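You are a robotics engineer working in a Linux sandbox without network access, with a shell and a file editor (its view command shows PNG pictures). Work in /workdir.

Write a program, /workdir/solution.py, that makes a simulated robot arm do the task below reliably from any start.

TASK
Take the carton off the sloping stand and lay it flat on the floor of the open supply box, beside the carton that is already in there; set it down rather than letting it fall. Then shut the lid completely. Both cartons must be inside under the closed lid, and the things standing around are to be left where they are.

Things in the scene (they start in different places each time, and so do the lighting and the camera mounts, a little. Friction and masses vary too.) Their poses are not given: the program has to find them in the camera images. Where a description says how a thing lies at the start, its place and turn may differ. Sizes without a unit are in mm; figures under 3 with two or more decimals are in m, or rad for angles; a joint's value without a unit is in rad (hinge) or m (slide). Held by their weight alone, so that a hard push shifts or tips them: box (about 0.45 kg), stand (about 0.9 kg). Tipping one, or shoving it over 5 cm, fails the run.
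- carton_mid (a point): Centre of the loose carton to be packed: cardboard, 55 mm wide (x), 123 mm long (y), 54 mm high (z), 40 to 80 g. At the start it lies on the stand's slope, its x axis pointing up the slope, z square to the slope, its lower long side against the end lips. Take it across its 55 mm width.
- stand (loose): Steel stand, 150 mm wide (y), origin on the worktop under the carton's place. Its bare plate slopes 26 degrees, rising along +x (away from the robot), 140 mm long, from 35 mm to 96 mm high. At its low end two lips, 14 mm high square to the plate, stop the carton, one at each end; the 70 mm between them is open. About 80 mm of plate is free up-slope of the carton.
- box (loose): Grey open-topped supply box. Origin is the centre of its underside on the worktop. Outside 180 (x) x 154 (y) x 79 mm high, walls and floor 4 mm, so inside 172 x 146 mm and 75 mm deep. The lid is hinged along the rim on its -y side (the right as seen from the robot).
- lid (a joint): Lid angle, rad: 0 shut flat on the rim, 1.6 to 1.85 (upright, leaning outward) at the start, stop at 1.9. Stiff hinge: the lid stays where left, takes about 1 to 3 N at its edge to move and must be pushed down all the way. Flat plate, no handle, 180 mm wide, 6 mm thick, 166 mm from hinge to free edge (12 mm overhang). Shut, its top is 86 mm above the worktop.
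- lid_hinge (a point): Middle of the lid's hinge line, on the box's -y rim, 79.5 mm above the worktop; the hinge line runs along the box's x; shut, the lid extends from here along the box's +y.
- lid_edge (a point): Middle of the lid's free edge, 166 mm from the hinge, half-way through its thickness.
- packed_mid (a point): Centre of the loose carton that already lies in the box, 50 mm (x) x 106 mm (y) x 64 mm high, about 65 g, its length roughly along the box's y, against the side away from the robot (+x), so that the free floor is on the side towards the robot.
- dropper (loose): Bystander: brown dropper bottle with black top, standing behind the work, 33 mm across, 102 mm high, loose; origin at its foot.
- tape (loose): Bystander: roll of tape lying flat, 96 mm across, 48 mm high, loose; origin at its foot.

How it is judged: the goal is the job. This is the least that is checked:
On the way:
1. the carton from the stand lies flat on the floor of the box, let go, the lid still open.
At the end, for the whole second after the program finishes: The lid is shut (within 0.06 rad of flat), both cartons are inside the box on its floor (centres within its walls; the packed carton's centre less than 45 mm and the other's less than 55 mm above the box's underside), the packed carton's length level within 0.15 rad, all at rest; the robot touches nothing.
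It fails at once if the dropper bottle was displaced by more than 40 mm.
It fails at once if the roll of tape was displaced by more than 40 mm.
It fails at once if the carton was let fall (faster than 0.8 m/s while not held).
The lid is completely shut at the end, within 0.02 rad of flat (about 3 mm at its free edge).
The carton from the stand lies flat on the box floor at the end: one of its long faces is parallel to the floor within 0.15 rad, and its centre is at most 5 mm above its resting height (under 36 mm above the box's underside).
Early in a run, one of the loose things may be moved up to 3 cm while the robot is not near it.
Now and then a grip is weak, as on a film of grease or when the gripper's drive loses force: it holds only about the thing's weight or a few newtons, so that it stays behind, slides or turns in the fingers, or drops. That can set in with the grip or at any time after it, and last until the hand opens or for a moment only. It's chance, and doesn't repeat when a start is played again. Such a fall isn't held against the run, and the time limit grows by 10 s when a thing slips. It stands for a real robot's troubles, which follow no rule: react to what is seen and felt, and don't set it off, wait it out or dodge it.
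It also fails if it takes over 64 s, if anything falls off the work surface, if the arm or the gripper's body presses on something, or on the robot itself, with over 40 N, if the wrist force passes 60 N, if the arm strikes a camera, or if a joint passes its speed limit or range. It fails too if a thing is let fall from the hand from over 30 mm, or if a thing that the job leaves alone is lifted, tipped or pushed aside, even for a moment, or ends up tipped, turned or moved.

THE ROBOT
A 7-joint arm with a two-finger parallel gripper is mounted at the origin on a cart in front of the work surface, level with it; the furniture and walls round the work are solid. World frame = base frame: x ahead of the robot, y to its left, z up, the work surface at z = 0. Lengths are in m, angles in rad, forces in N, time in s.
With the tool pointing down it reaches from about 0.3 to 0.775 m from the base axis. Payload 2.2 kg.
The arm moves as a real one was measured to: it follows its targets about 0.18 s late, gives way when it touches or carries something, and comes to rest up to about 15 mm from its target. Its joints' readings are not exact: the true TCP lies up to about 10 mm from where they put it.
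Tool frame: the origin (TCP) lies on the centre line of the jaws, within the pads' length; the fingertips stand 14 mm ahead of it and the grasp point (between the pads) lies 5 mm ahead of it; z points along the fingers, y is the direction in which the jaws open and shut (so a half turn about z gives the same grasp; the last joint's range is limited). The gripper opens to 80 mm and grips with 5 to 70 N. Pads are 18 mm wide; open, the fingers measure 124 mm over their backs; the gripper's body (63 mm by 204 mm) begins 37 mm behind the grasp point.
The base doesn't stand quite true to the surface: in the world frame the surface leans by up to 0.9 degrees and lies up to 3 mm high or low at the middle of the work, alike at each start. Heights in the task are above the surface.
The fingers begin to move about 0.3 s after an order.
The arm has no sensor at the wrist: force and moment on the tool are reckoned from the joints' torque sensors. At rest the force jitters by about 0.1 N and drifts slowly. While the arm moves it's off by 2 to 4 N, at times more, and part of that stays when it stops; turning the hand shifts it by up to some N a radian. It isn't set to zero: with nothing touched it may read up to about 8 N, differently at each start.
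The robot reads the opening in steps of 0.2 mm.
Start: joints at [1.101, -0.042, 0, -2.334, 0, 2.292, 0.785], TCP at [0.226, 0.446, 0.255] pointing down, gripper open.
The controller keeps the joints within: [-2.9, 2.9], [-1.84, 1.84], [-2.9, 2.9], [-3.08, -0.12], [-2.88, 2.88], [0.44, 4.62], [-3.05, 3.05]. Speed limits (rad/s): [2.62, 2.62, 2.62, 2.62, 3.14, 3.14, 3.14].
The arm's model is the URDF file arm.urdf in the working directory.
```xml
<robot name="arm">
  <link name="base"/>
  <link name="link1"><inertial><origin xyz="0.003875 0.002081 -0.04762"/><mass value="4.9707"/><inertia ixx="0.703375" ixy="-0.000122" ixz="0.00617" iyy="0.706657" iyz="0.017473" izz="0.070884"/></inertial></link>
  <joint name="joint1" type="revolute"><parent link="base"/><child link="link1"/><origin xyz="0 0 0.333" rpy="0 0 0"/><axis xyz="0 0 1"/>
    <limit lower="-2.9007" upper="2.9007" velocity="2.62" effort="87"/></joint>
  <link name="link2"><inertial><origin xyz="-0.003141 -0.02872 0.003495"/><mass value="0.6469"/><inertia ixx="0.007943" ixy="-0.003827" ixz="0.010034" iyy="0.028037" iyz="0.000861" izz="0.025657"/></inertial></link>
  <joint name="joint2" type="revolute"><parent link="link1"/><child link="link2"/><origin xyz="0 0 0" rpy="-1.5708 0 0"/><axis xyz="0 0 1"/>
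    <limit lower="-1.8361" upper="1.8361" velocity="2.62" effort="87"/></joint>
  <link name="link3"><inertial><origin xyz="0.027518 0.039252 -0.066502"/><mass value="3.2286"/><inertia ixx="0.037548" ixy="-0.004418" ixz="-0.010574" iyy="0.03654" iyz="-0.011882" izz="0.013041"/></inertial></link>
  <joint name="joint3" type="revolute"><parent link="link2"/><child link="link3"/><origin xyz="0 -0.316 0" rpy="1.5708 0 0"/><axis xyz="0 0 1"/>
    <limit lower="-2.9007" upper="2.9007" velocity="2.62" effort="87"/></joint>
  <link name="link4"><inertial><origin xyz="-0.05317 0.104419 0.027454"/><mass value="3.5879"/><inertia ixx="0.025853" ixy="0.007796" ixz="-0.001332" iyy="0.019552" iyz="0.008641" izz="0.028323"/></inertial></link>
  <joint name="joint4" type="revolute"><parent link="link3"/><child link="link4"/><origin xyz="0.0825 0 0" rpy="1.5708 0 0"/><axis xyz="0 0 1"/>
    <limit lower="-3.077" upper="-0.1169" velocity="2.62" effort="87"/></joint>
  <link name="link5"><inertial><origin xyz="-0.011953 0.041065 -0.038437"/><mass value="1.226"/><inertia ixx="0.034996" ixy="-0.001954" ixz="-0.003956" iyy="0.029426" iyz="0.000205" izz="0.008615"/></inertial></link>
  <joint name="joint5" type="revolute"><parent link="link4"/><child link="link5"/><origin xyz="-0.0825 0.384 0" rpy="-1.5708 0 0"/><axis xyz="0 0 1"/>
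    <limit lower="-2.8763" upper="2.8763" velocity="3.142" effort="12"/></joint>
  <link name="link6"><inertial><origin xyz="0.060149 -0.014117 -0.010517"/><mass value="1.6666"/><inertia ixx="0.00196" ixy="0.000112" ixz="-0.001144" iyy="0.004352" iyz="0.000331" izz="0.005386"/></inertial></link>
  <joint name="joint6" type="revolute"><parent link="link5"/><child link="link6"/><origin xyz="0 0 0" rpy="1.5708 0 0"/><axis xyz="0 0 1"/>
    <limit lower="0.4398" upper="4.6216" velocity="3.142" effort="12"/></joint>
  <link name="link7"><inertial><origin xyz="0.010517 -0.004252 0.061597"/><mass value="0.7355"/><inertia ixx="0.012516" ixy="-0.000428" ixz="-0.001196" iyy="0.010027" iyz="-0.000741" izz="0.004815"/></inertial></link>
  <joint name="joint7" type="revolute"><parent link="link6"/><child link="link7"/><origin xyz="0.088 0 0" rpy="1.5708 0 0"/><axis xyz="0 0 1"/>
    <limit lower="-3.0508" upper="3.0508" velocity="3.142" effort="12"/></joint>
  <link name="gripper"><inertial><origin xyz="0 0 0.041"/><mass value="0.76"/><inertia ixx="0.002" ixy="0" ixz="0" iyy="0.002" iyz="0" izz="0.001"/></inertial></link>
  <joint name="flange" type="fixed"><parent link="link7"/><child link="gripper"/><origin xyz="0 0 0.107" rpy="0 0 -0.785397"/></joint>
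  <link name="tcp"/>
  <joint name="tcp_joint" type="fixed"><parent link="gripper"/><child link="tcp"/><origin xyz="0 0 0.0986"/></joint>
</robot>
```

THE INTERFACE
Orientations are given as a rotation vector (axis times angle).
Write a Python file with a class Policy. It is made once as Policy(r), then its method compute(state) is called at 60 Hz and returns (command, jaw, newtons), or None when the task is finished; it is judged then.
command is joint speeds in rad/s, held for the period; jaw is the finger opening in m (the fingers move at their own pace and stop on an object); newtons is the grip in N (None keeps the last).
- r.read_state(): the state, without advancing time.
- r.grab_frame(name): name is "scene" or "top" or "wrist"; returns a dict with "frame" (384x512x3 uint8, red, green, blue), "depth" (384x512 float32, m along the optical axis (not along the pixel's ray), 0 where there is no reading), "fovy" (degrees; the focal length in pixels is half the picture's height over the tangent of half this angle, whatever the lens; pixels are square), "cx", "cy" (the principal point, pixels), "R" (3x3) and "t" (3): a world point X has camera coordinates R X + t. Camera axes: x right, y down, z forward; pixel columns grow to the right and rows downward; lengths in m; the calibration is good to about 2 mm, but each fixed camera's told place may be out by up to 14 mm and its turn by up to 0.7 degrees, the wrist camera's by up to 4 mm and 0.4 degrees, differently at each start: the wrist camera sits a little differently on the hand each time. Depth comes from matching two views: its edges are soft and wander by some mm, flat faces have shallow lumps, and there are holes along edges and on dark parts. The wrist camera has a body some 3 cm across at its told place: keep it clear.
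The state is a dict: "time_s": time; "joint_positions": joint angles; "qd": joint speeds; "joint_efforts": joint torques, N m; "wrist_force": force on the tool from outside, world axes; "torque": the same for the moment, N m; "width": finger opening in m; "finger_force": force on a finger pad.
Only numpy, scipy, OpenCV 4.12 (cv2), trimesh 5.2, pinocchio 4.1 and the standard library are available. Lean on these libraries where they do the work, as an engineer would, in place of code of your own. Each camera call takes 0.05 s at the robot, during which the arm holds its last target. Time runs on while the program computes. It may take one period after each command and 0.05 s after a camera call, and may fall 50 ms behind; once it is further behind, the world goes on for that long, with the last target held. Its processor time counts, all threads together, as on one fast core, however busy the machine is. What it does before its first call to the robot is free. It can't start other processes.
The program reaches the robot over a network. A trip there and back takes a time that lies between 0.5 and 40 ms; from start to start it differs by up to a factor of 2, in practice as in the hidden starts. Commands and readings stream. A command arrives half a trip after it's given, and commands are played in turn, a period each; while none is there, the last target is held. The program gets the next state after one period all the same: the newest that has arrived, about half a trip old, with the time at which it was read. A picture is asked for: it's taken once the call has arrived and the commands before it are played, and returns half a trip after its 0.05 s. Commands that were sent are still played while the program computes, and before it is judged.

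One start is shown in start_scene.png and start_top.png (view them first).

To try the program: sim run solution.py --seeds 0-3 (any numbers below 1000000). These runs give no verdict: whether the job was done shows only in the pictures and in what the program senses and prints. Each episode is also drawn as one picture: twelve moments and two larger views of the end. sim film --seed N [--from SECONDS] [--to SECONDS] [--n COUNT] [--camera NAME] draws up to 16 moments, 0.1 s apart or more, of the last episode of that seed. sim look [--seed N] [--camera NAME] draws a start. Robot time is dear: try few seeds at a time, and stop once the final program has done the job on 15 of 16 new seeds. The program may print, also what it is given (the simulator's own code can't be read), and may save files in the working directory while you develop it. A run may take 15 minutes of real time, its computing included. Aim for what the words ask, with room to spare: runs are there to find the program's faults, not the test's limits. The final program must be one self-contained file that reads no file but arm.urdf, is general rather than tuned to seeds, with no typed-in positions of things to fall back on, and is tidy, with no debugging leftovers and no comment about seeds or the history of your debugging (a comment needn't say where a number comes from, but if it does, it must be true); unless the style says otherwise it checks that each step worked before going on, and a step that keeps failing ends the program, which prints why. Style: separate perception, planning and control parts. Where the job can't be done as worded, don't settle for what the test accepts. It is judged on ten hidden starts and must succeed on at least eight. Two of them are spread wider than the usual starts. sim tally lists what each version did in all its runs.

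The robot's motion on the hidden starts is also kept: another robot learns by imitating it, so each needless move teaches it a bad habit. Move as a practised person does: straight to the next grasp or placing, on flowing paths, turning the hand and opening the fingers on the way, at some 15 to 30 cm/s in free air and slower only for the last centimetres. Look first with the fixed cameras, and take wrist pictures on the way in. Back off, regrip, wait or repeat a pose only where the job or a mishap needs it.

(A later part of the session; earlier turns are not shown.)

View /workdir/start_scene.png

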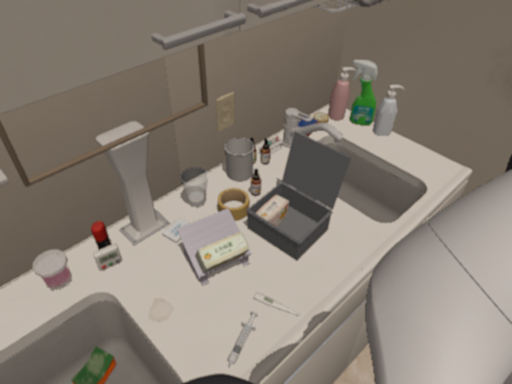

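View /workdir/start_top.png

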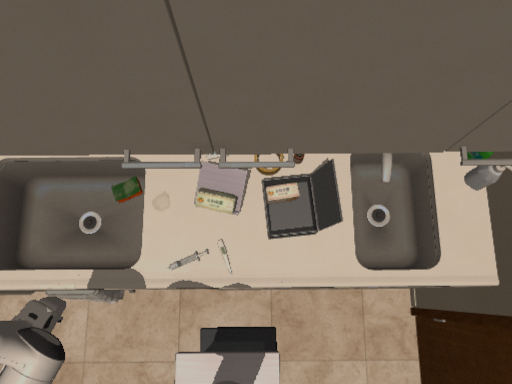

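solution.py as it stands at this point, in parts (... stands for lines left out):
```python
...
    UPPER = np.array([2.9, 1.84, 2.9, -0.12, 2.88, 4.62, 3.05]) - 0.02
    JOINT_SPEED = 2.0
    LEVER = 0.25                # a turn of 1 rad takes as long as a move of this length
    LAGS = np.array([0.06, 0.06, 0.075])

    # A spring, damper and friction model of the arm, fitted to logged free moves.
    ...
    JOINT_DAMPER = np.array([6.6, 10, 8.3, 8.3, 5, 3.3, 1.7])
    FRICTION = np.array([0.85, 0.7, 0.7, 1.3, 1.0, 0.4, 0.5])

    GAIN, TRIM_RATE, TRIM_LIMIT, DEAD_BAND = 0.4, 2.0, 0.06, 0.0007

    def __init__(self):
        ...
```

```bash
cd /workdir; sed -i 's/LAGS = np.array(\[0.06, 0.06, 0.075\])/LAGS = np.array([0.06, 0.06, 0.095])/; s/= 0.4, 2.0, 0.06, 0.0007/= 0.6, 2.0, 0.06, 0.0007/' solution.py
cat > dbg_tail.py <<'E'

import pickle as _pk, time as _tm, os as _os
np.set_printoptions(precision=1,suppress=True,linewidth=200)
def _s(M): return 'None' if M is None else '%s%s'%(M.translation*1000,pin.rpy.matrixToRpy(M.rotation)*1000)
class _R:
    def __init__(s,r,p): s.r=r; s.p=p
    def grab_frame(s,n):
        f=s.r.grab_frame(n); s.p.pics.append(dict(f,name=n,time=s.p.state['time_s'],where=s.p.where())); s.p.looked=True; return f
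_P=Policy
class Policy(_P):
    def __init__(s,r):
        _P.__init__(s,_R(r,s)); s.pics=[]; s.log=[]; s.looked=False; s.ev=[]
    def where(s):
        g=s.steps; n=[]
        import sys; f=sys._getframe()
        while f is not None:
            if f.f_code.co_name in('approach','search','pick','carry','set_down','withdraw','shut_lid','survey'): return f.f_code.co_name
            f=f.f_back
    def chain(s):
        g=s.steps; n=[]
        while g is not None and g.gi_frame is not None: n.append(g.gi_code.co_name); g=g.gi_yieldfrom
        return '/'.join(n[2:])
    def compute(s,st):
        t=_tm.process_time(); out=_P.compute(s,st); t=_tm.process_time()-t
        sc=s.scene
        if s.looked:
            s.looked=False; s.ev.append('%.2f %s cpu%.0f tcp%s C%s B%s P%s lid%.3f H%s'%(st['time_s'],s.pics[-1]['where'],t*1000,s.arm.tcp.translation*1000,_s(sc.carton),_s(sc.box),_s(sc.packed),sc.lid or 0,_s(s.held)))
        s.log.append(dict(st,tcp=s.arm.tcp.homogeneous,exp=s.arm.forward(s.arm.stages[-1]).homogeneous,cmd=None if out is None else out[0],jaw=s.jaw,chain=s.chain(),box=None if sc.box is None else sc.box.homogeneous,trim=s.arm.trim.copy()))
        if out is None:
            name='d/r_%d_%d.pkl'%(_tm.time()%100000,_os.getpid()); _pk.dump((s.log,s.pics,s.ev,s.mount_error),open(name,'wb')); print(name,'mount',s.mount_error*1000,'lid',getattr(s,'lidang',None))
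        return out
    def measure_lowered_lid(s):
        s.lidang=_P.measure_lowered_lid(s); return s.lidang
E
cat > go.sh <<'E'
cat solution.py dbg_tail.py $2 > dbg.py; sim run dbg.py --seeds $1
E
cat > show.py <<'E'
import sys,pickle,numpy as np,pinocchio as pin,cv2
np.set_printoptions(precision=1,suppress=True,linewidth=220)
log,pics,ev,me=pickle.load(open(sys.argv[1],'rb'))
print('\n'.join(ev))
step=int(sys.argv[2]) if len(sys.argv)>2 else 0
t0,t1=(float(sys.argv[3]),float(sys.argv[4])) if len(sys.argv)>3 else (0,99)
if step:
  for i in range(1,len(log),step):
    l=log[i]
    if not t0<l['time_s']<t1: continue
    T=l['tcp'];E=l['exp']; v=np.linalg.norm(T[:3,3]-log[i-1]['tcp'][:3,3])/max(l['time_s']-log[i-1]['time_s'],1e-3)
    print('%.2f'%l['time_s'],l['chain'][:34].ljust(34),'box',pin.SE3(l['box']).actInv(T[:3,3].copy())*1000,'v%.0f'%(v*100),'e',(T[:3,3]-E[:3,3])*1000,pin.log3(T[:3,:3]@E[:3,:3].T)*1000,'F',l['wrist_force'],'w%.1f f%.0f'%(l['width']*1000,l['finger_force']),'c%.1f'%(0 if l['cmd'] is None else abs(l['cmd']).max()))
W=[f for f in pics if f['name']=='wrist'][1:]
ims=[cv2.putText(np.ascontiguousarray(f['frame'][...,::-1]),'%.1f %s'%(f['time'],f['where']),(5,20),0,.7,(0,0,255),2) for f in W]
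ims+= [ims[0]*0]*(-len(ims)%4)
cv2.imwrite('a.png',np.vstack([np.hstack(ims[i:i+4]) for i in range(0,len(ims),4)]))
E
bash go.sh 0; python show.py $(ls -t d/r_*|head -1) 6
```

```text
seed 0: ran (15.58 s, 0.27 s of it while the program computed)
  peaks (forces smoothed over 0.04 s; joint_speed as a share of its limit): {'wrist_N': 13.01, 'joint_speed': 0.33}
  printed:
    d/r_18473_1336.pkl mount [ 1.7 -1.4  0.8] lid 0.008561519834351897
seed 0 drawn, picture: /workdir/pics/film_10_0.png
1 run
0.00 survey cpu504 tcp[226.5 446.1 255.5] C[630.8 106.9  74. ][   0.  -453.8 -239.9] B[ 471.7 -213.5    0. ][  0.   -0.  103.6] P[42.3 11.4 36. ][-0.  -0.  59.2] lid1.650 HNone
2.10 approach cpu65 tcp[524.3 166.9 213.5] C[653.5 121.7  81.8][  19.  -495.6 -271.6] B[ 471.7 -213.5    0. ][  0.   -0.  103.6] P[42.3 11.4 36. ][-0.  -0.  59.2] lid1.650 HNone
2.82 pick cpu152 tcp[606.3 132.9 170.6] C[652.6 120.3  81.9][  15.2 -494.7 -262.6] B[ 471.7 -213.5    0. ][  0.   -0.  103.6] P[42.3 11.4 36. ][-0.  -0.  59.2] lid1.650 HNone
4.67 pick cpu41 tcp[638.6 124.4 109.1] C[652.6 120.3  81.9][  15.2 -494.7 -262.6] B[ 471.7 -213.5    0. ][  0.   -0.  103.6] P[42.3 11.4 36. ][-0.  -0.  59.2] lid1.650 H[-0.1 -0.3 26.7][3139.9    7.3 1572.9]
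6.59 carry cpu47 tcp[ 462.9 -125.7  161.5] C[652.6 120.3  81.9][  15.2 -494.7 -262.6] B[ 490.8 -215.9    9.8][-17.7  -3.1 107.9] P[42.3 11.4 36. ][-0.  -0.  59.2] lid1.650 H[-0.2 -0.6 26.7][3140.4    6.7 1578.6]
7.33 carry cpu49 tcp[ 450.2 -199.2  162.2] C[652.6 120.3  81.9][  15.2 -494.7 -262.6] B[ 490.2 -216.7    8.8][-21.8  -0.5 108.4] P[45.3 11.9 36. ][-0.  -0.  27.9] lid1.650 H[-0.1 -0.3 26.7][3140.8    7.1 1575.8]
9.90 withdraw cpu49 tcp[ 457.9 -217.4  149.7] C[ 457.6 -221.1   41.1][-15.5 -40.9 104.1] B[ 490.3 -218.2    8.5][-21.4  -0.8 113.3] P[45.3 11.9 36. ][-0.  -0.  27.9] lid1.650 HNone
14.14 shut_lid cpu31 tcp[ 475.  -184.   159.4] C[ 457.6 -221.1   41.1][-15.5 -40.9 104.1] B[ 490.3 -218.2    8.5][-21.4  -0.8 113.3] P[45.3 11.9 36. ][-0.  -0.  27.9] lid1.650 HNone
0.30 pack/approach/move/wait            box [-175.7  681.4  255.5] v0 e [-0.  0.  0.] [ 0.  0. -0.] F [ 1.4  1.4 -2.4] w80.4 f0 c0.0
0.40 pack/approach/move/wait            box [-175.7  681.4  255.5] v0 e [-0.  0.  0.] [ 0.  0. -0.] F [ 1.5  1.4 -2.3] w80.4 f0 c0.4
0.50 pack/approach/move/wait            box [-175.2  681.1  255.5] v2 e [-0.4  0.6  0.1] [ 0.4  1.2 -1.9] F [ 0.6  1.8 -2.3] w80.4 f0 c0.4
0.60 pack/approach/move/wait            box [-170.1  676.8  254.6] v11 e [-0.1  1.8 -0.1] [ 2.5  1.7 -3. ] F [-0.3  3.  -2.8] w80.4 f0 c0.5
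0.70 pack/approach/move/wait            box [-158.   664.2  252.2] v22 e [ 1.2  1.5 -0.9] [ 3.4 -2.7  3. ] F [-0.6  3.2 -2.9] w80.0 f0 c0.4
0.80 pack/approach/move/wait            box [-142.   645.3  249.4] v26 e [ 2.2 -0.1 -1.4] [ 0.7 -8.5 11.3] F [-0.   3.5 -2.6] w80.0 f0 c0.4
0.90 pack/approach/move/wait            box [-125.2  624.5  246.9] v27 e [ 2.1 -1.2 -1.3] [ -1.7 -10.1  14.2] F [ 0.3  2.7 -2.8] w80.0 f0 c0.4
1.00 pack/approach/move/wait            box [-107.9  603.7  244.6] v27 e [ 1.7 -1.4 -0.9] [-2.1 -8.2 12.4] F [ 0.6  2.7 -3.1] w80.0 f0 c0.4
1.10 pack/approach/move/wait            box [-90.  583.1 242.1] v28 e [ 1.5 -1.  -0.6] [-1.9 -6.   9.7] F [ 0.   2.2 -2.8] w80.0 f0 c0.4
1.20 pack/approach/move/wait            box [-71.9 562.2 239.4] v28 e [ 1.6 -0.8 -0.6] [-2.4 -4.4  7.7] F [ 0.8  3.2 -3.2] w80.0 f0 c0.4
1.30 pack/approach/move/wait            box [-54.2 540.8 237.1] v28 e [ 1.2 -1.2 -0.1] [-3.  -3.4  6.3] F [-0.6  2.1 -1.8] w80.0 f0 c0.4
1.40 pack/approach/move/wait            box [-36.4 519.5 234.7] v28 e [ 0.9 -1.3  0.3] [-3.  -2.8  5.2] F [-0.1  3.7 -3.7] w80.0 f0 c0.4
1.50 pack/approach/move/wait            box [-18.3 498.6 231.9] v28 e [ 0.9 -1.   0.2] [-3.2 -2.1  4.1] F [ 0.1  3.3 -2.8] w80.0 f0 c0.4
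1.60 pack/approach/move/wait            box [ -0.8 477.6 227.9] v28 e [ 0.3 -1.1 -1.1] [-4.5  0.8  2.8] F [-0.2  3.4 -3.6] w80.0 f0 c0.4
1.70 pack/approach/move/wait            box [ 17.2 456.8 224. ] v28 e [ 0.2 -0.7 -2.1] [-5.9  3.1  1.7] F [-1.   2.4 -3.4] w80.0 f0 c0.5
1.80 pack/approach/move/wait            box [ 36.  436.2 221. ] v28 e [ 0.9 -0.1 -2.4] [-5.9  3.2  1. ] F [ 0.2  2.2 -3.6] w80.0 f0 c0.5
1.90 pack/approach/move/wait            box [ 55.  415.3 218.5] v28 e [ 1.7  0.2 -2.2] [-5.2  2.5  0.5] F [ 0.2  2.4 -3.5] w80.0 f0 c0.5
2.00 pack/approach/pause/wait           box [ 73.5 394.1 216.1] v28 e [ 2.2  0.2 -1.9] [-4.6  1.9  0.1] F [-0.3  3.2 -4.1] w80.0 f0 c0.5
2.10 pack/pick/move/wait                box [ 91.6 372.9 213.5] v28 e [ 2.2  0.1 -1.6] [-4.   1.7 -0.3] F [-1.   2.5 -4.2] w80.0 f0 c0.3
2.25 pack/pick/move/wait                box [114.8 344.9 209.7] v19 e [ 2.6 -0.4 -1.9] [-3.3  1.9 -1.3] F [-0.6  2.  -3.6] w80.0 f0 c0.2
2.35 pack/pick/move/wait                box [123.4 333.5 208. ] v12 e [ 1.6 -0.8 -1.8] [ 0.   3.1 -5.9] F [-0.1  1.4 -4. ] w80.0 f0 c1.2
2.45 pack/pick/move/wait                box [129.7 327.7 205.7] v8 e [-0.1 -1.4 -0.6] [  2.3   5.3 -10.5] F [-1.4  1.7 -2.9] w80.0 f0 c0.7
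2.55 pack/pick/move/wait                box [139.2 327.  199.8] v14 e [-0.6 -1.1  0.4] [  4.    5.3 -16.8] F [-0.8  1.  -2.5] w80.0 f0 c0.4
2.65 pack/pick/move/wait                box [152.7 328.9 190.3] v18 e [1.  0.1 0.5] [  5.3   0.6 -19.7] F [ 0.7  1.5 -2.9] w80.0 f0 c0.2
2.75 pack/pick/move/wait                box [164.5 330.5 178.6] v16 e [ 2.4  1.3 -0.5] [  6.2  -2.8 -16.9] F [ 0.   1.7 -2.9] w80.0 f0 c0.4
2.91 pack/pick/move/wait                box [174.4 329.4 160.7] v11 e [ 0.5  0.9 -1.7] [ 3.9  0.7 -9.6] F [ 0.7  1.5 -3. ] w80.0 f0 c0.4
3.01 pack/pick/move/wait                box [177.7 327.2 153. ] v7 e [-0.3 -0.3 -1.8] [ 2.6  2.1 -9.1] F [ 0.3  2.3 -2.8] w80.0 f0 c0.3
3.11 pack/pick/move/wait                box [181.  325.2 147. ] v7 e [-0.9 -1.1 -0.3] [ 2.6  1.4 -9.5] F [ 1.2  2.4 -3. ] w80.0 f0 c0.3
3.21 pack/pick/move/wait                box [185.5 323.7 140.5] v9 e [-0.6 -1.   1.5] [ 2.3 -0.3 -8.3] F [ 0.5  1.4 -2.8] w80.0 f0 c0.3
3.31 pack/pick/move/wait                box [190.4 322.5 132.2] v10 e [-0.3 -0.3  2.3] [ 0.9 -0.4 -4.3] F [ 0.1  1.7 -2.5] w80.0 f0 c0.2
3.41 pack/pick/arrive/wait              box [194.9 321.  122.7] v11 e [-0.2  0.2  1.6] [ 0.   0.4 -1.8] F [-0.8  1.8 -2.6] w80.0 f0 c0.1
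3.51 pack/pick/arrive/wait              box [198.3 319.3 114.3] v8 e [-0.3  0.1  0.5] [ 0.3  0.9 -1.8] F [-0.8  2.7 -2.6] w80.0 f0 c0.1
3.61 pack/pick/arrive/wait              box [200.4 317.7 108.6] v5 e [-0.6 -0.4  0.2] [ 0.6  0.7 -2.7] F [-0.9  2.3 -3.5] w80.0 f0 c0.1
3.71 pack/pick/wait                     box [201.6 316.7 106. ] v2 e [-0.9 -0.8  0.8] [ 0.2  0.3 -2.9] F [-0.7  2.1 -3.5] w80.0 f0 c0.1
3.81 pack/pick/wait                     box [201.9 316.7 105.7] v0 e [-1.5 -0.6  2.1] [-0.1  0.2 -3. ] F [-0.9  2.3 -3.2] w80.0 f0 c0.1
3.91 pack/pick/wait                     box [201.9 316.7 105.7] v0 e [-1.8 -0.6  2.7] [-0.1  0.2 -3. ] F [-0.7  2.3 -3.3] w80.0 f0 c0.0
4.01 pack/pick/wait                     box [201.9 316.7 105.7] v0 e [-1.9 -0.5  2.9] [-0.1  0.2 -3. ] F [-0.8  2.2 -3.3] w78.9 f0 c0.0
4.11 pack/pick/wait                     box [201.9 316.7 105.7] v0 e [-2.  -0.5  3. ] [-0.1  0.2 -3. ] F [-0.9  2.3 -3.1] w70.7 f0 c0.0
4.21 pack/pick/wait                     box [201.9 316.7 105.7] v0 e [-2.  -0.5  3. ] [-0.1  0.2 -3. ] F [-0.9  2.3 -3.2] w61.0 f0 c0.0
4.31 pack/pick/move/wait                box [201.9 316.7 105.7] v0 e [-2.  -0.5  3. ] [-0.1  0.2 -3. ] F [-0.6  2.2 -3.5] w55.0 f30 c0.0
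4.41 pack/pick/move/wait                box [201.9 316.7 105.7] v0 e [-2.  -0.5  3. ] [-0.1  0.2 -3. ] F [-0.9  2.3 -3.2] w55.0 f30 c0.4
4.51 pack/pick/move/wait                box [201.9 316.7 105.7] v0 e [-1.6 -0.6  2.4] [-0.1  0.2 -3. ] F [-0.9  2.2 -3.5] w55.0 f30 c0.4
4.61 pack/pick/move/wait                box [201.8 317.4 106.6] v3 e [-0.2 -0.3  0.3] [ 0.7 -0.7 -2.3] F [-0.6  2.  -5. ] w55.0 f30 c0.4
4.76 pack/carry/move/wait               box [198.6 320.8 115.2] v10 e [ 0.8  1.7 -1.9] [ 5.4 -3.8  2.9] F [ 0.3  1.7 -6.2] w55.0 f30 c0.6
4.86 pack/carry/move/wait               box [195.9 321.7 125.4] v11 e [ 0.6  1.8 -0.8] [ 5.  -5.   5.2] F [-0.4  1.6 -6.2] w55.0 f30 c0.5
4.96 pack/carry/move/wait               box [194.  320.4 138.5] v14 e [1.  1.  1.2] [ 4.7 -5.4  1.2] F [-0.1  2.9 -5.8] w55.0 f30 c0.8
5.06 pack/carry/move/wait               box [189.6 315.5 150.5] v14 e [1.2 0.8 3.2] [ 4.1 -4.9  1.2] F [ 1.5  3.  -3.8] w55.0 f30 c1.0
5.16 pack/carry/move/wait               box [180.5 305.4 156.5] v17 e [0.4 0.4 3.1] [ 2.3 -3.2  7.5] F [-0.1  2.5 -3.4] w55.0 f30 c0.9
5.26 pack/carry/move/wait               box [168.1 291.7 157.4] v20 e [-1.  -0.5  1.3] [ 0.7 -0.3 12.9] F [ 0.4  1.9 -3.1] w55.0 f30 c0.9
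5.36 pack/carry/move/wait               box [155.2 276.5 156.7] v20 e [-1.8 -1.2 -0.7] [ 0.2  1.9 13.5] F [ 0.1  2.9 -3.8] w55.0 f30 c1.0
5.46 pack/carry/move/wait               box [142.9 261.3 156.4] v19 e [-1.5 -1.3 -1.7] [ 0.4  2.6 11.5] F [-0.   1.9 -4. ] w55.0 f30 c1.0
5.56 pack/carry/move/wait               box [131.  246.6 157. ] v19 e [-0.7 -0.7 -1.6] [0.6 2.4 9.5] F [-0.   2.5 -4.2] w55.0 f30 c1.0
5.66 pack/carry/move/wait               box [119.1 231.9 158.2] v19 e [ 0.   0.1 -0.9] [0.9 2.1 8.4] F [ 0.1  2.3 -4. ] w55.0 f30 c1.0
5.76 pack/carry/move/wait               box [106.6 216.9 159.1] v20 e [ 0.3  0.4 -0.4] [0.9 2.2 7.6] F [ 0.   3.1 -3.9] w55.0 f30 c1.0
5.86 pack/carry/move/wait               box [ 93.8 201.4 159.6] v20 e [ 0.3  0.3 -0.3] [0.9 2.6 6.9] F [ 0.4  3.2 -3.9] w55.0 f30 c0.9
5.96 pack/carry/move/wait               box [ 80.8 185.7 159.7] v20 e [ 0.2 -0.  -0.6] [0.7 2.9 6.1] F [-0.2  1.6 -3.7] w55.0 f30 c0.8
6.06 pack/carry/move/wait               box [ 67.9 170.1 159.8] v20 e [ 0.3 -0.3 -0.9] [0.3 3.3 5.4] F [-0.5  3.2 -4.2] w55.0 f30 c0.8
6.16 pack/carry/move/wait               box [ 55.2 154.6 159.9] v20 e [ 0.5 -0.4 -1. ] [-0.   3.6  4.8] F [-0.7  3.2 -4.2] w55.0 f30 c0.7
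6.26 pack/carry/move/wait               box [ 42.7 139.6 160.2] v20 e [ 0.8 -0.1 -1.1] [-0.1  3.7  4.4] F [-0.5  2.2 -4.5] w55.0 f30 c0.6
6.36 pack/carry/move/wait               box [ 30.1 124.4 160.6] v20 e [ 1.  0. -1.] [-0.6  4.   4. ] F [-0.3  2.7 -3.4] w55.0 f30 c0.6
6.46 pack/carry/move/wait               box [ 17.3 108.8 161. ] v20 e [ 1.  -0.3 -0.9] [-1.4  4.2  3.6] F [-1.3  2.7 -3.1] w55.0 f30 c0.7
6.56 pack/carry/pause/wait              box [  4.4  93.2 161.4] v20 e [ 1.1 -0.6 -0.9] [-2.3  4.6  4.3] F [-1.8  2.1 -3.8] w55.0 f30 c0.5
6.72 pack/carry/move/wait               box [-32.2  73.  153.5] v15 e [ 0.7 -1.1 -1. ] [-0.7  7.2  6.8] F [-1.8  2.2 -3.8] w55.0 f30 c0.2
6.82 pack/carry/move/wait               box [-40.2  63.9 153.5] v11 e [ 1.4  0.1 -1.2] [-0.8  4.9  2.3] F [-2.4  2.4 -3.8] w55.0 f30 c0.5
6.92 pack/carry/move/wait               box [-45.9  56.9 152.9] v8 e [ 0.8  1.1 -1.8] [-0.6  5.4 -2.5] F [-2.6  3.1 -3.3] w55.0 f30 c0.3
7.02 pack/carry/move/wait               box [-47.9  49.9 153.4] v8 e [ 0.2  1.7 -1.1] [ 0.5  4.9 -7.9] F [-3.1  3.  -3.9] w55.0 f30 c0.3
7.12 pack/carry/move/wait               box [-45.9  40.8 154.2] v10 e [0.7 1.3 0.2] [  1.    1.6 -10.6] F [-3.2  3.3 -3.1] w55.0 f30 c0.3
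7.22 pack/carry/arrive/wait             box [-42.3  30.3 154.2] v11 e [1.7 0.6 0.8] [ 0.7 -0.7 -9.8] F [-2.3  3.5 -3.2] w55.0 f30 c0.2
7.32 pack/carry/arrive/wait             box [-38.6  19.9 153.2] v11 e [2.1 0.2 0.4] [ 1.  -0.6 -8.2] F [-1.8  1.8 -3.6] w55.0 f30 c0.1
7.47 pack/carry/move/wait               box [-34.2   7.6 151.9] v6 e [ 2.1  0.  -0.9] [ 2.  -0.4 -6.7] F [-1.1  0.9 -4.2] w55.0 f30 c0.2
7.57 pack/set_down/press/move/wait      box [-33.3   3.8 151.3] v2 e [ 1.5  0.5 -1. ] [ 2.5 -0.7 -7.9] F [-1.   1.9 -3.4] w55.0 f30 c0.5
7.67 pack/set_down/press/move/wait      box [-33.5   3.2 150.4] v2 e [ 0.3  1.8 -0.1] [ 3.8  0.1 -9.1] F [-0.7  2.7 -3.2] w55.0 f30 c0.3
7.77 pack/set_down/press/move/wait      box [-33.3   2.8 146.6] v5 e [-0.3  2.3  1. ] [ 2.2  0.1 -5.4] F [-0.5  2.5 -2.7] w55.0 f30 c0.3
7.87 pack/set_down/press/move/wait      box [-32.6   2.3 139. ] v9 e [-0.2  2.1  1.1] [ 0.6 -1.8 -3.7] F [-0.7  2.  -1.9] w55.0 f30 c0.3
7.97 pack/set_down/press/move/wait      box [-32.4   1.7 128.5] v11 e [-0.2  1.6  0.2] [-0.4 -3.  -4.2] F [-1.5  1.4 -2.3] w55.0 f30 c0.3
8.07 pack/set_down/press/move/wait      box [-33.1   1.  116.7] v12 e [-1.   0.8 -1.2] [-1.  -1.8 -5.6] F [-1.3  1.8 -2.2] w55.0 f30 c0.3
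8.17 pack/set_down/press/move/wait      box [-34.    0.5 105. ] v11 e [-1.9  0.2 -2.1] [-1.3  0.5 -6.9] F [-1.8  1.8 -2.5] w55.0 f30 c0.3
8.27 pack/set_down/press/move/wait      box [-33.8  -0.1  94.3] v10 e [-1.6 -0.3 -1.8] [-1.9  1.9 -7. ] F [-2.7  1.4 -2.1] w55.0 f30 c0.2
8.37 pack/set_down/press/move/wait      box [-32.6  -0.4  84.4] v10 e [-0.5 -0.5 -1. ] [-2.7  1.8 -6. ] F [-2.1  0.6 -2. ] w55.0 f30 c0.1
8.47 pack/set_down/press/move/wait      box [-31.7  -0.4  75.6] v8 e [ 0.5 -0.3 -0.3] [-3.5  1.  -4.8] F [-2.   1.1 -2.3] w55.0 f30 c0.1
8.57 pack/set_down/press/wait           box [-31.8  -0.   68.8] v6 e [ 0.4 -0.   0. ] [-4.1  0.8 -4. ] F [-1.7  1.7 -2.2] w55.0 f30 c0.1
8.67 pack/set_down/press/wait           box [-32.5   0.3  63.7] v5 e [-0.3  0.3  0.4] [-4.3  1.3 -3.7] F [-2.3  1.3 -2.6] w55.0 f30 c0.1
8.77 pack/set_down/let_go/wait          box [-32.9   0.4  59.9] v3 e [-0.7  0.3  1. ] [-4.9  1.  -3.7] F [-11.4   4.4  22.1] w55.0 f30 c0.1
8.87 pack/set_down/let_go/wait          box [-32.5   0.   60. ] v0 e [-0.3  0.   4.5] [-5.4 -0.7 -4.2] F [-3.1  2.3 -0. ] w55.0 f30 c0.4
8.97 pack/set_down/let_go/wait          box [-32.4  -0.   60.1] v0 e [-0.1 -0.   5.8] [-5.3 -1.3 -3.9] F [-2.7  2.  -1.1] w55.0 f30 c0.2
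9.07 pack/set_down/let_go/wait          box [-32.4  -0.   60.1] v0 e [ 0.1 -0.1  4.7] [-4.  -1.6 -2.9] F [-2.7  1.8 -1.3] w55.0 f30 c0.1
9.17 pack/withdraw/move/wait            box [-32.4  -0.   60. ] v0 e [ 0.3 -0.2  2.5] [-2.4 -1.9 -1.6] F [-2.1  1.6 -2.1] w59.0 f0 c0.2
9.27 pack/withdraw/move/wait            box [-32.4  -0.   60. ] v0 e [ 0.4 -0.3  1.1] [-1.4 -2.1 -0.9] F [-2.   1.6 -1.9] w59.9 f0 c0.3
9.37 pack/withdraw/move/wait            box [-32.2  -0.1  60.4] v1 e [ 0.6 -0.4  0.1] [-1.4 -2.7 -0.6] F [-2.   1.7 -3. ] w60.1 f0 c0.4
9.47 pack/withdraw/move/wait            box [-31.2  -0.7  63.8] v5 e [ 1.7 -0.9 -0.2] [-3.3 -6.4 -1.1] F [-2.3  1.1 -4.5] w60.1 f0 c0.5
9.57 pack/withdraw/move/wait            box [-30.6  -1.1  71.7] v10 e [ 2.1 -1.   0.4] [-4.3 -7.4  0.9] F [-2.3  1.  -4.8] w60.1 f0 c0.7
9.67 pack/withdraw/move/wait            box [-30.6  -1.   85.3] v17 e [ 1.8 -0.8  1.6] [-4.3 -7.6  1.1] F [-2.7 -0.1 -4.4] w60.1 f0 c0.7
9.77 pack/withdraw/move/wait            box [-31.1  -0.7 106.1] v24 e [ 1.  -0.3  3.5] [-3.  -8.1 -0.5] F [-2.8  0.7 -4.2] w60.1 f0 c0.9
9.87 pack/withdraw/move/wait            box [-31.7  -0.4 132. ] v27 e [-0.   0.   5.5] [-1.2 -6.2  0.2] F [-1.8  1.3 -3.6] w60.1 f0 c0.7
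10.03 shut_lid/move/wait                 box [-33.    2.2 173.7] v23 e [-1.8  1.   8.1] [ 1.5 -1.5  3. ] F [-3.   1.3 -3.2] w60.1 f0 c0.6
10.12 shut_lid/move/wait                 box [-32.9   2.7 193.3] v18 e [-1.7  1.5  6. ] [ 2.2 -3.   3.8] F [-1.5  3.1 -3.2] w60.1 f0 c0.6
10.22 shut_lid/move/wait                 box [-31.5   1.3 210.9] v17 e [-1.   1.6  2.3] [ 3.9 -0.9  2.9] F [-2.4  1.7 -3.7] w60.1 f0 c0.7
10.32 shut_lid/move/wait                 box [-28.1  -4.4 226.2] v17 e [-0.2  1.  -1.6] [ 7.2  6.8 -0.5] F [-2.   2.2 -3. ] w56.6 f0 c0.7
10.43 shut_lid/move/wait                 box [-22.7 -14.6 241.5] v20 e [ 0.7 -0.4 -3. ] [ 8.4 11.3 -1. ] F [-2.2  2.7 -3.3] w47.5 f0 c0.5
10.53 shut_lid/move/wait                 box [-16.3 -27.2 257.3] v21 e [ 1.9 -1.9 -2.1] [ 6.7 10.8 -0.1] F [-2.8  2.3 -3.4] w37.8 f0 c0.4
10.62 shut_lid/move/wait                 box [-11.4 -40.5 271.7] v19 e [ 2.5 -2.6 -0.8] [3.8 8.4 0.2] F [-1.7  2.3 -2.2] w27.6 f0 c0.5
10.72 shut_lid/move/wait                 box [ -9.6 -54.9 282.9] v18 e [ 1.9 -2.4 -0.2] [1.8 7.1 0.1] F [-2.   2.6 -1.4] w17.7 f0 c0.5
10.82 shut_lid/move/wait                 box [ -9.4 -71.  289.1] v17 e [ 0.9 -1.7 -0.8] [2.5 6.6 0.3] F [-2.5  2.5 -1.3] w7.7 f0 c0.4
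10.93 shut_lid/move/wait                 box [ -9.2 -88.8 290.7] v18 e [ 0.7 -1.4 -1.7] [2.9 5.5 1.1] F [-2.6  2.8 -2.7] w1.1 f0 c0.3
11.03 shut_lid/move/wait                 box [  -8.9 -106.9  288.3] v18 e [ 0.9 -1.6 -2.3] [2.1 4.3 1.8] F [-1.8  2.  -2.3] w0.4 f0 c0.4
11.12 shut_lid/move/wait                 box [  -9.2 -122.1  281.2] v16 e [ 0.6 -1.9 -2.4] [1.7 5.1 2.6] F [-2.6  0.7 -2.1] w0.4 f0 c1.6
11.22 shut_lid/move/wait                 box [  -9.4 -131.1  269.5] v15 e [ 0.5 -1.9 -2. ] [-2.   1.6  3.1] F [-2.5  0.6 -2.1] w0.4 f0 c0.6
11.32 shut_lid/move/wait                 box [  -9.6 -133.6  255.3] v14 e [ 0.3 -1.6 -1.3] [-8.7 -5.8  1.8] F [-3.   0.1 -3.4] w0.4 f0 c0.3
11.43 shut_lid/move/wait                 box [ -10.5 -130.1  244.1] v10 e [-0.6 -0.3 -0.9] [-11.4 -10.5   1.5] F [-2.4  0.4 -3.6] w0.4 f0 c0.2
11.53 shut_lid/move/wait                 box [ -10.4 -122.4  239.3] v9 e [-0.6  1.5 -0.6] [ -9.  -10.6   0.6] F [-2.3  0.7 -3.2] w0.4 f0 c0.2
11.62 shut_lid/move/wait                 box [  -9.9 -112.5  238.4] v10 e [-0.4  3.2 -0.1] [-4.2 -7.7  0. ] F [-2.4  1.  -2.5] w0.4 f0 c0.2
11.72 shut_lid/move/wait                 box [  -9.6 -103.3  238.8] v8 e [-0.1  3.   0.8] [-3.3 -6.1 -0.1] F [-1.5 -0.8 -1.8] w0.4 f1 c0.3
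11.82 shut_lid/move/wait                 box [ -9.6 -95.8 239.3] v8 e [0.2 0.3 2.2] [-6.3 -8.3 -0.9] F [-1.  -1.3 -1. ] w0.4 f1 c0.4
11.93 shut_lid/move/wait                 box [ -9.5 -85.8 238.6] v12 e [ 0.4 -1.6  3.6] [ -8.1 -10.5  -1.2] F [-0.5 -1.5 -0.5] w0.4 f1 c0.3
12.03 shut_lid/move/wait                 box [ -9.5 -72.1 235.3] v16 e [ 0.4 -1.4  3.8] [ -7.4 -10.5  -1.1] F [-1.4 -2.3 -0.8] w0.4 f1 c0.3
12.12 shut_lid/move/wait                 box [ -9.4 -56.5 229.3] v17 e [0.2 0.3 3. ] [-5.  -8.7 -0.9] F [-1.2 -0.6  0.1] w0.4 f1 c0.2
12.22 shut_lid/move/wait                 box [ -9.3 -41.4 221.2] v17 e [0.2 1.7 1.6] [-2.5 -6.2 -0.7] F [-1.9  0.6 -0.1] w0.4 f1 c0.3
12.32 shut_lid/move/wait                 box [ -9.2 -28.3 211.8] v16 e [0.2 2.2 0.3] [-0.6 -4.2 -0.8] F [-2.3  1.7  0.1] w0.4 f1 c0.3
12.43 shut_lid/move/wait                 box [ -9.6 -16.8 202.4] v14 e [-0.2  2.   0.4] [ 0.7 -3.1 -1. ] F [-1.9  0.7 -0.3] w0.4 f1 c0.3
12.53 shut_lid/move/wait                 box [ -9.9  -6.5 193.1] v14 e [-0.4  1.8  1.2] [ 1.1 -2.7 -0.9] F [-1.2  1.   0.2] w0.4 f1 c0.4
12.62 shut_lid/move/wait                 box [-10.1   3.2 182.4] v15 e [-0.5  1.6  1.6] [ 1.1 -1.7 -0.4] F [-1.8  1.5  0.1] w0.4 f1 c0.4
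12.72 shut_lid/move/wait                 box [-10.   12.5 169.2] v17 e [-0.5  1.7  0.9] [1.3 0.1 0.1] F [-1.8  1.9  0.5] w0.4 f1 c0.4
12.82 shut_lid/wait                      box [ -9.9  20.7 153.9] v18 e [-0.5  2.  -0.5] [1.8 1.9 0.3] F [-1.1  2.3  0.3] w0.4 f1 c0.3
12.93 shut_lid/wait                      box [ -9.8  27.1 137.7] v17 e [-0.3  2.  -2.1] [2.3 3.4 0.3] F [-1.8  1.6 -0.3] w0.4 f1 c0.2
13.03 shut_lid/wait                      box [ -9.7  31.2 123.1] v14 e [-0.1  1.7 -3.2] [2.6 3.8 0.1] F [-1.9  1.7 -0.8] w0.4 f1 c0.1
13.12 shut_lid/wait                      box [ -9.7  33.3 112.8] v8 e [ 0.   1.2 -3.2] [ 3.2  3.8 -0.4] F [-2.1  2.6 -0.8] w0.4 f1 c0.2
13.22 shut_lid/wait                      box [ -9.8  33.8 106.9] v5 e [ 0.   0.5 -1.9] [ 3.9  4.3 -0.1] F [-1.6  1.9 -0.8] w0.4 f0 c0.1
13.32 shut_lid/wait                      box [ -9.9  34.  103.3] v3 e [-0.   0.2 -0.3] [4.2 4.4 0. ] F [-2.5  1.7 -0.7] w0.4 f0 c0.1
13.43 shut_lid/wait                      box [-10.   34.2  99.9] v4 e [-0.   0.3  0.7] [4.4 4.  0.2] F [-3.   2.4 -0.5] w0.4 f1 c0.1
13.53 shut_lid/move/wait                 box [-9.6 34.1 98.4] v1 e [0.3 0.2 3.4] [3.8 1.9 0.3] F [-5.6  3.2  5. ] w0.4 f3 c0.1
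13.62 shut_lid/move/wait                 box [-9.5 34.  98.4] v0 e [0.4 0.2 6.4] [3.6 1.4 0.3] F [-7.5  3.5  6.6] w0.4 f4 c0.7
13.72 shut_lid/move/wait                 box [-9.4 34.  98.8] v1 e [0.5 0.1 5.8] [2.9 0.5 0.3] F [-2.9  1.4 -2.2] w0.4 f0 c0.6
13.82 shut_lid/move/wait                 box [ -8.8  33.5 102. ] v6 e [ 1.1 -0.3  0.8] [ 0.5 -3.8  0.2] F [-2.9  1.6 -4.2] w0.4 f0 c0.6
13.93 shut_lid/arrive/wait               box [ -9.   33.1 112.4] v14 e [ 0.7 -0.8 -3.7] [-0.6 -3.2 -0.2] F [-2.9  1.5 -4.3] w0.4 f0 c0.6
14.03 shut_lid/arrive/wait               box [-10.   32.8 129.5] v19 e [-0.3 -1.1 -4.6] [-0.3  1.7 -1.1] F [-2.2  2.  -4.4] w0.4 f0 c0.2
14.12 shut_lid/arrive/wait               box [-11.1  32.5 148.8] v18 e [-1.4 -1.5 -1.8] [-0.3  5.5 -2. ] F [-2.3  2.1 -2.9] w0.4 f0 c0.1
```

View /workdir/a.png

View /workdir/pics/film_10_0.png

```bash
cd /workdir; python show.py $(ls -t d/r_*|head -1) 1 8.6 8.95 | tail -22;  python show.py $(ls -t d/r_*|head -1) 1 13.35 13.7 | tail -22; sim tally
```

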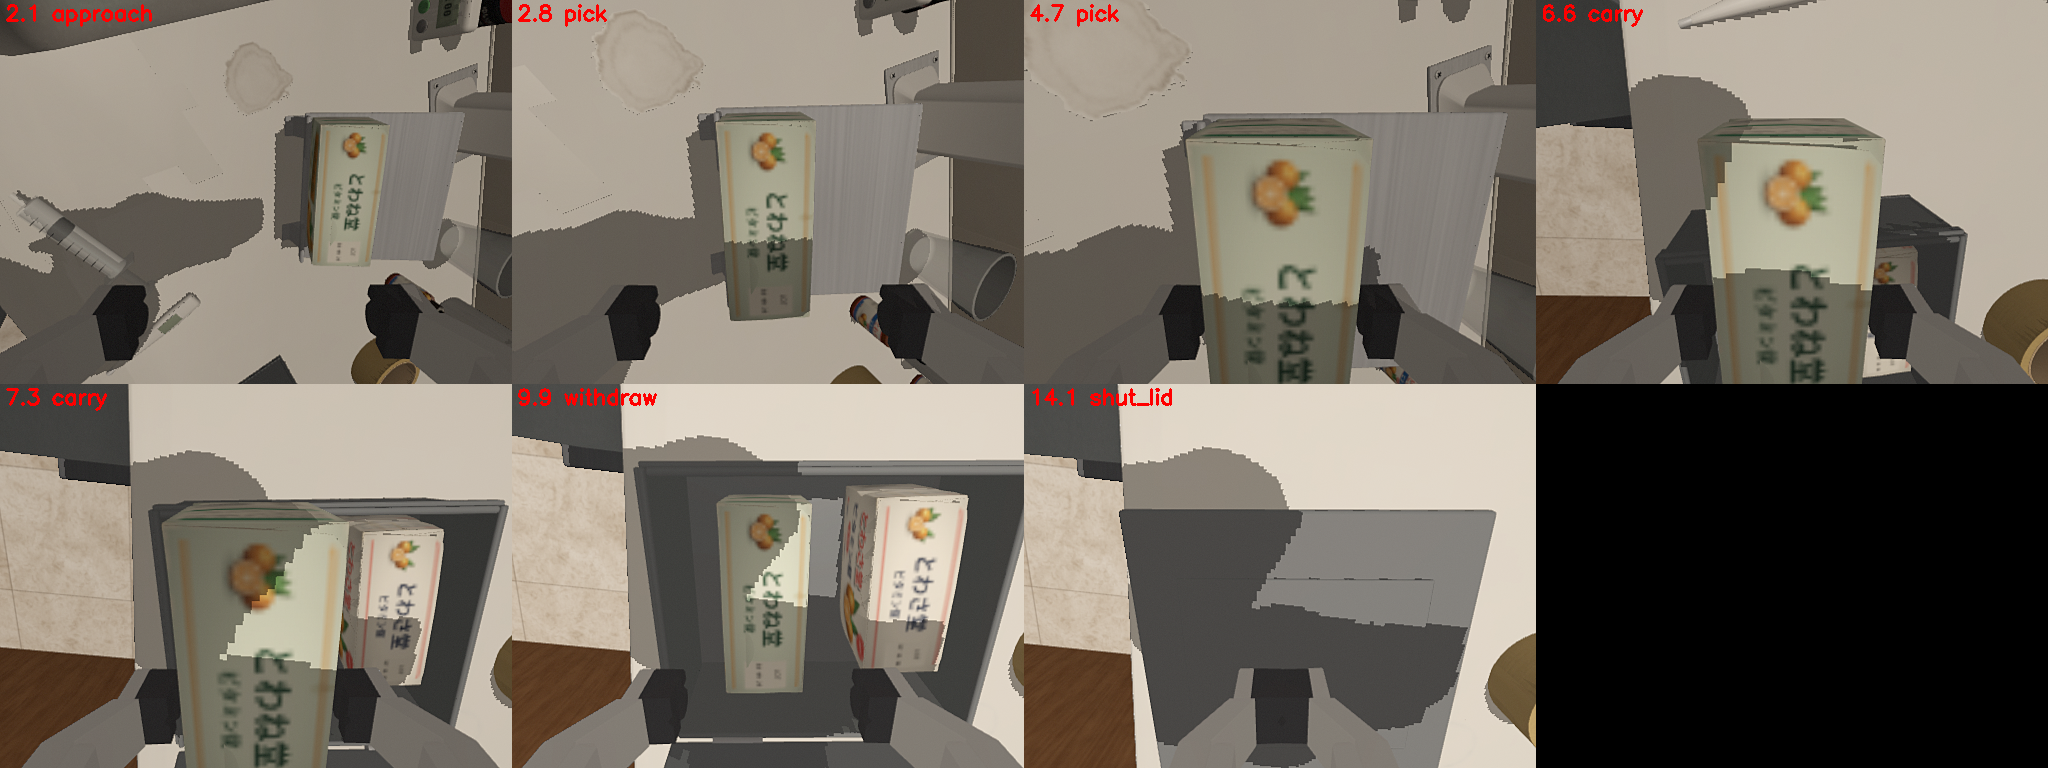

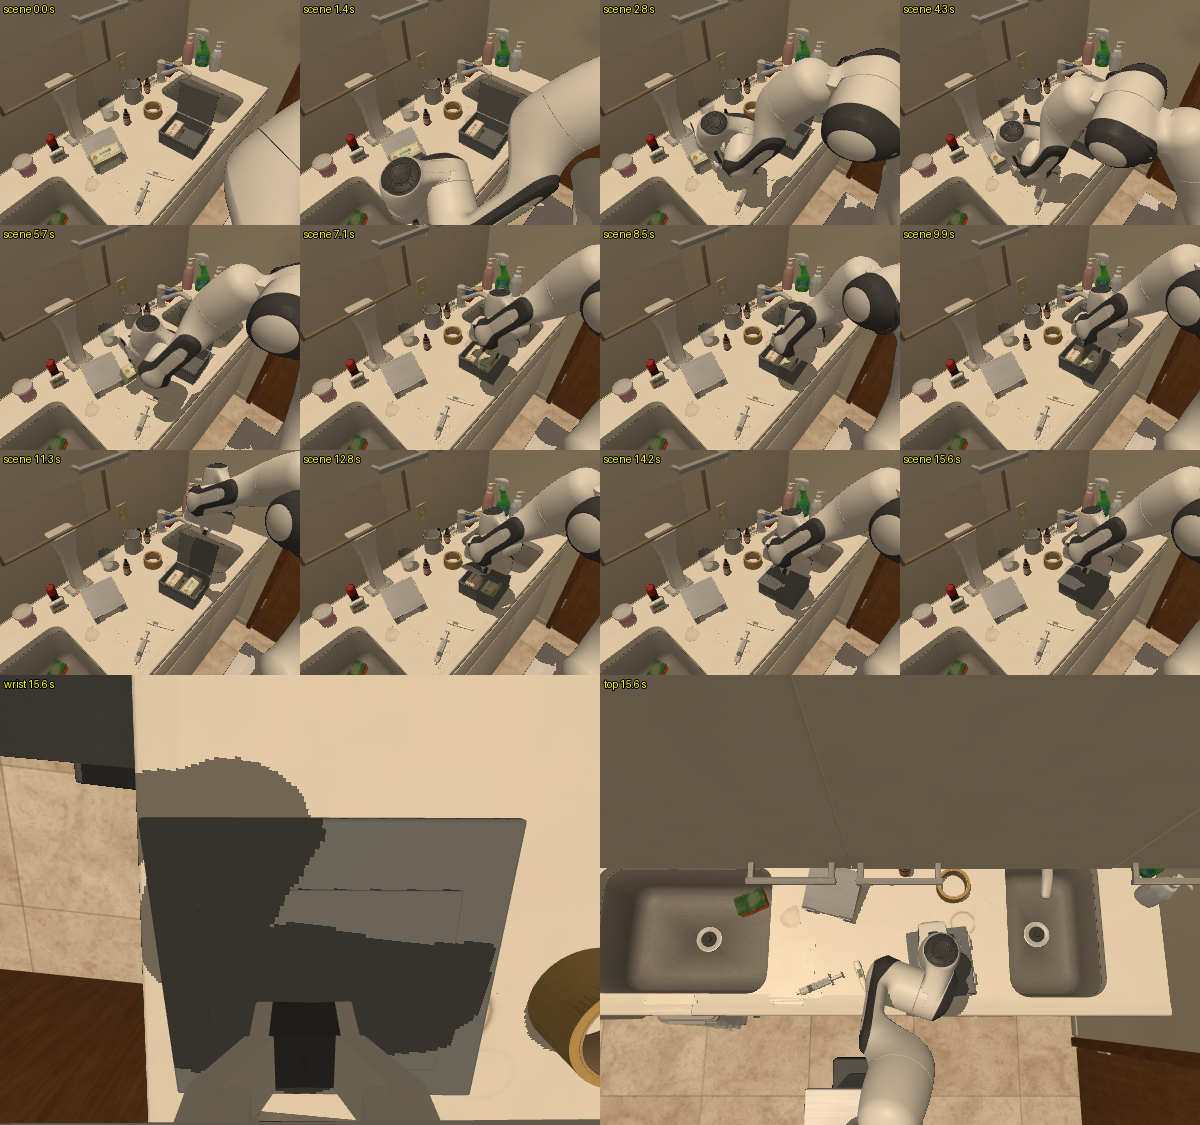

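```text
9.90 withdraw cpu49 tcp[ 457.9 -217.4  149.7] C[ 457.6 -221.1   41.1][-15.5 -40.9 104.1] B[ 490.3 -218.2    8.5][-21.4  -0.8 113.3] P[45.3 11.9 36. ][-0.  -0.  27.9] lid1.650 HNone
14.14 shut_lid cpu31 tcp[ 475.  -184.   159.4] C[ 457.6 -221.1   41.1][-15.5 -40.9 104.1] B[ 490.3 -218.2    8.5][-21.4  -0.8 113.3] P[45.3 11.9 36. ][-0.  -0.  27.9] lid1.650 HNone
8.62 pack/set_down/press/wait           box [-32.1   0.2  66.1] v5 e [0.  0.1 0.2] [-4.2  1.  -3.8] F [-2.   0.9 -2.6] w55.0 f30 c0.1
8.63 pack/set_down/press/wait           box [-32.2   0.2  65.2] v5 e [-0.1  0.2  0.3] [-4.3  1.1 -3.8] F [-2.1  1.2 -2.8] w55.0 f30 c0.1
8.65 pack/set_down/press/wait           box [-32.4   0.3  64.5] v5 e [-0.2  0.2  0.3] [-4.3  1.3 -3.8] F [-2.   1.2 -2.4] w55.0 f30 c0.1
8.67 pack/set_down/press/wait           box [-32.5   0.3  63.7] v5 e [-0.3  0.3  0.4] [-4.3  1.3 -3.7] F [-2.3  1.3 -2.6] w55.0 f30 c0.1
8.68 pack/set_down/press/wait           box [-32.6   0.4  63. ] v4 e [-0.4  0.3  0.5] [-4.4  1.4 -3.7] F [-2.2  1.3 -2.6] w55.0 f30 c0.1
8.70 pack/set_down/press/wait           box [-32.7   0.4  62.3] v4 e [-0.5  0.4  0.5] [-4.4  1.5 -3.7] F [-2.1  1.5 -2.3] w55.0 f30 c0.1
8.72 pack/set_down/press/wait           box [-32.8   0.5  61.6] v4 e [-0.6  0.4  0.6] [-4.5  1.6 -3.7] F [-2.   1.3 -2.4] w55.0 f30 c0.1
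8.73 pack/set_down/press/wait           box [-32.8   0.5  60.9] v4 e [-0.7  0.4  0.7] [-4.5  1.6 -3.6] F [-1.7  1.5 -2.5] w55.0 f30 c0.1
8.75 pack/set_down/press/wait           box [-32.9   0.5  60.3] v4 e [-0.8  0.4  0.8] [-4.6  1.6 -3.6] F [-2.3  0.9 -0.6] w55.0 f30 c0.0
8.77 pack/set_down/let_go/wait          box [-32.9   0.4  59.9] v3 e [-0.7  0.3  1. ] [-4.9  1.  -3.7] F [-11.4   4.4  22.1] w55.0 f30 c0.1
8.78 pack/set_down/let_go/wait          box [-32.9   0.3  59.9] v1 e [-0.7  0.2  1.7] [-5.   0.6 -4. ] F [-5.7  4.1  4.5] w55.0 f30 c0.1
8.80 pack/set_down/let_go/wait          box [-32.7   0.2  60. ] v1 e [-0.5  0.1  2.4] [-5.1  0.1 -4.1] F [-2.2  1.9 -0. ] w55.0 f30 c0.1
8.82 pack/set_down/let_go/wait          box [-32.6   0.1  60. ] v1 e [-0.4  0.1  3. ] [-5.2 -0.2 -4.1] F [-2.5  2.  -0.6] w55.0 f30 c0.1
8.83 pack/set_down/let_go/wait          box [-32.5   0.   60. ] v0 e [-0.3  0.   3.5] [-5.3 -0.4 -4.1] F [-3.1  2.   0.5] w55.0 f30 c0.2
8.85 pack/set_down/let_go/wait          box [-32.5   0.   60. ] v0 e [-0.3  0.   4. ] [-5.4 -0.6 -4.2] F [-3.9  2.6  1.3] w55.0 f30 c0.3
8.87 pack/set_down/let_go/wait          box [-32.5   0.   60. ] v0 e [-0.3  0.   4.5] [-5.4 -0.7 -4.2] F [-3.1  2.3 -0. ] w55.0 f30 c0.4
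8.88 pack/set_down/let_go/wait          box [-32.5   0.   60. ] v0 e [-0.3  0.   4.9] [-5.4 -0.8 -4.1] F [-2.8  2.  -0.7] w55.0 f30 c0.5
8.90 pack/set_down/let_go/wait          box [-32.4  -0.   60.1] v0 e [-0.2  0.   5.2] [-5.5 -1.  -4.1] F [-2.9  2.  -0.8] w55.0 f30 c0.5
8.92 pack/set_down/let_go/wait          box [-32.4  -0.   60.1] v0 e [-0.2  0.   5.4] [-5.5 -1.2 -4.1] F [-2.7  1.9 -0.8] w55.0 f30 c0.3
8.93 pack/set_down/let_go/wait          box [-32.4  -0.   60.1] v0 e [-0.1  0.   5.6] [-5.5 -1.3 -4. ] F [-2.8  2.  -1.1] w55.0 f30 c0.3
14.14 shut_lid cpu31 tcp[ 475.  -184.   159.4] C[ 457.6 -221.1   41.1][-15.5 -40.9 104.1] B[ 490.3 -218.2    8.5][-21.4  -0.8 113.3] P[45.3 11.9 36. ][-0.  -0.  27.9] lid1.650 HNone
13.36 shut_lid/wait                      box [-10.   34.  102.2] v3 e [-0.   0.2  0.1] [4.3 4.3 0.1] F [-2.7  1.7 -0.4] w0.4 f0 c0.1
13.38 shut_lid/wait                      box [-10.   34.1 101.6] v3 e [-0.   0.2  0.3] [4.3 4.2 0.1] F [-2.6  2.  -0.5] w0.4 f0 c0.1
13.39 shut_lid/wait                      box [-10.   34.1 101.1] v3 e [-0.   0.2  0.5] [4.3 4.2 0.1] F [-2.6  2.1 -0.3] w0.4 f0 c0.1
13.41 shut_lid/wait                      box [-10.   34.1 100.5] v3 e [-0.   0.3  0.6] [4.4 4.1 0.2] F [-3.   2.3 -0.4] w0.4 f1 c0.1
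13.43 shut_lid/wait                      box [-10.   34.2  99.9] v4 e [-0.   0.3  0.7] [4.4 4.  0.2] F [-3.   2.4 -0.5] w0.4 f1 c0.1
13.44 shut_lid/wait                      box [-10.   34.2  99.3] v4 e [-0.1  0.3  0.8] [4.4 3.9 0.2] F [-3.4  2.6 -0.5] w0.4 f1 c0.1
13.46 shut_lid/wait                      box [-10.   34.2  98.7] v4 e [-0.1  0.3  0.9] [4.5 3.8 0.2] F [-3.4  2.7 -0.5] w0.4 f1 c0.1
13.47 shut_lid/wait                      box [-9.9 34.2 98.2] v3 e [0.  0.3 1.1] [4.3 3.4 0.3] F [-10.7   5.8  21.1] w0.4 f13 c0.1
13.49 shut_lid/move/wait                 box [-9.8 34.2 98.2] v1 e [0.1 0.3 1.8] [4.1 2.7 0.3] F [-11.9   5.8  14.6] w0.4 f9 c0.1
13.51 shut_lid/move/wait                 box [-9.7 34.1 98.4] v1 e [0.2 0.2 2.7] [4.  2.4 0.3] F [-4.8  2.9  4.3] w0.4 f2 c0.1
13.53 shut_lid/move/wait                 box [-9.6 34.1 98.4] v1 e [0.3 0.2 3.4] [3.8 1.9 0.3] F [-5.6  3.2  5. ] w0.4 f3 c0.1
13.54 shut_lid/move/wait                 box [-9.6 34.  98.4] v0 e [0.4 0.2 3.9] [3.7 1.6 0.3] F [-7.8  3.5  7.6] w0.4 f5 c0.2
13.56 shut_lid/move/wait                 box [-9.6 34.  98.4] v0 e [0.4 0.2 4.5] [3.7 1.5 0.3] F [-8.1  3.9  7.2] w0.4 f4 c0.2
13.57 shut_lid/move/wait                 box [-9.6 34.  98.4] v0 e [0.4 0.2 5.1] [3.7 1.5 0.3] F [-7.5  3.6  6.6] w0.4 f4 c0.4
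13.59 shut_lid/move/wait                 box [-9.6 34.  98.4] v0 e [0.4 0.2 5.6] [3.7 1.5 0.3] F [-7.3  3.5  6.5] w0.4 f4 c0.7
13.61 shut_lid/move/wait                 box [-9.5 34.  98.4] v0 e [0.4 0.2 6. ] [3.6 1.4 0.3] F [-7.5  3.7  6.5] w0.4 f4 c0.8
13.62 shut_lid/move/wait                 box [-9.5 34.  98.4] v0 e [0.4 0.2 6.4] [3.6 1.4 0.3] F [-7.5  3.5  6.6] w0.4 f4 c0.7
13.64 shut_lid/move/wait                 box [-9.5 34.  98.4] v0 e [0.4 0.2 6.6] [3.6 1.4 0.3] F [-7.5  3.4  6.4] w0.4 f4 c0.6
13.66 shut_lid/move/wait                 box [-9.5 34.  98.4] v0 e [0.4 0.2 6.7] [3.5 1.3 0.3] F [-7.3  3.5  6.4] w0.4 f4 c0.6
13.68 shut_lid/move/wait                 box [-9.5 34.  98.5] v0 e [0.4 0.2 6.7] [3.4 1.2 0.3] F [-7.2  3.5  5.1] w0.4 f4 c0.6
13.69 shut_lid/move/wait                 box [-9.5 34.  98.6] v1 e [0.5 0.2 6.6] [3.3 1.  0.3] F [-6.5  3.3  2.5] w0.4 f2 c0.6
version 1, probe.py: 6 runs, on seeds 0-5; peak wrist force 0 N, highest fall 0 mm, largest shift of a thing to be left alone 0 mm
version 2, probe2.py: 3 runs, on seeds 0-2; peak wrist force 2 N, highest fall 0 mm, largest shift of a thing to be left alone 0 mm
version 3, dbg.py: 1 runs, on seeds 0; peak wrist force 13 N, highest fall 0 mm, largest shift of a thing to be left alone 0 mm
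The program as it stands hasn't run.
```

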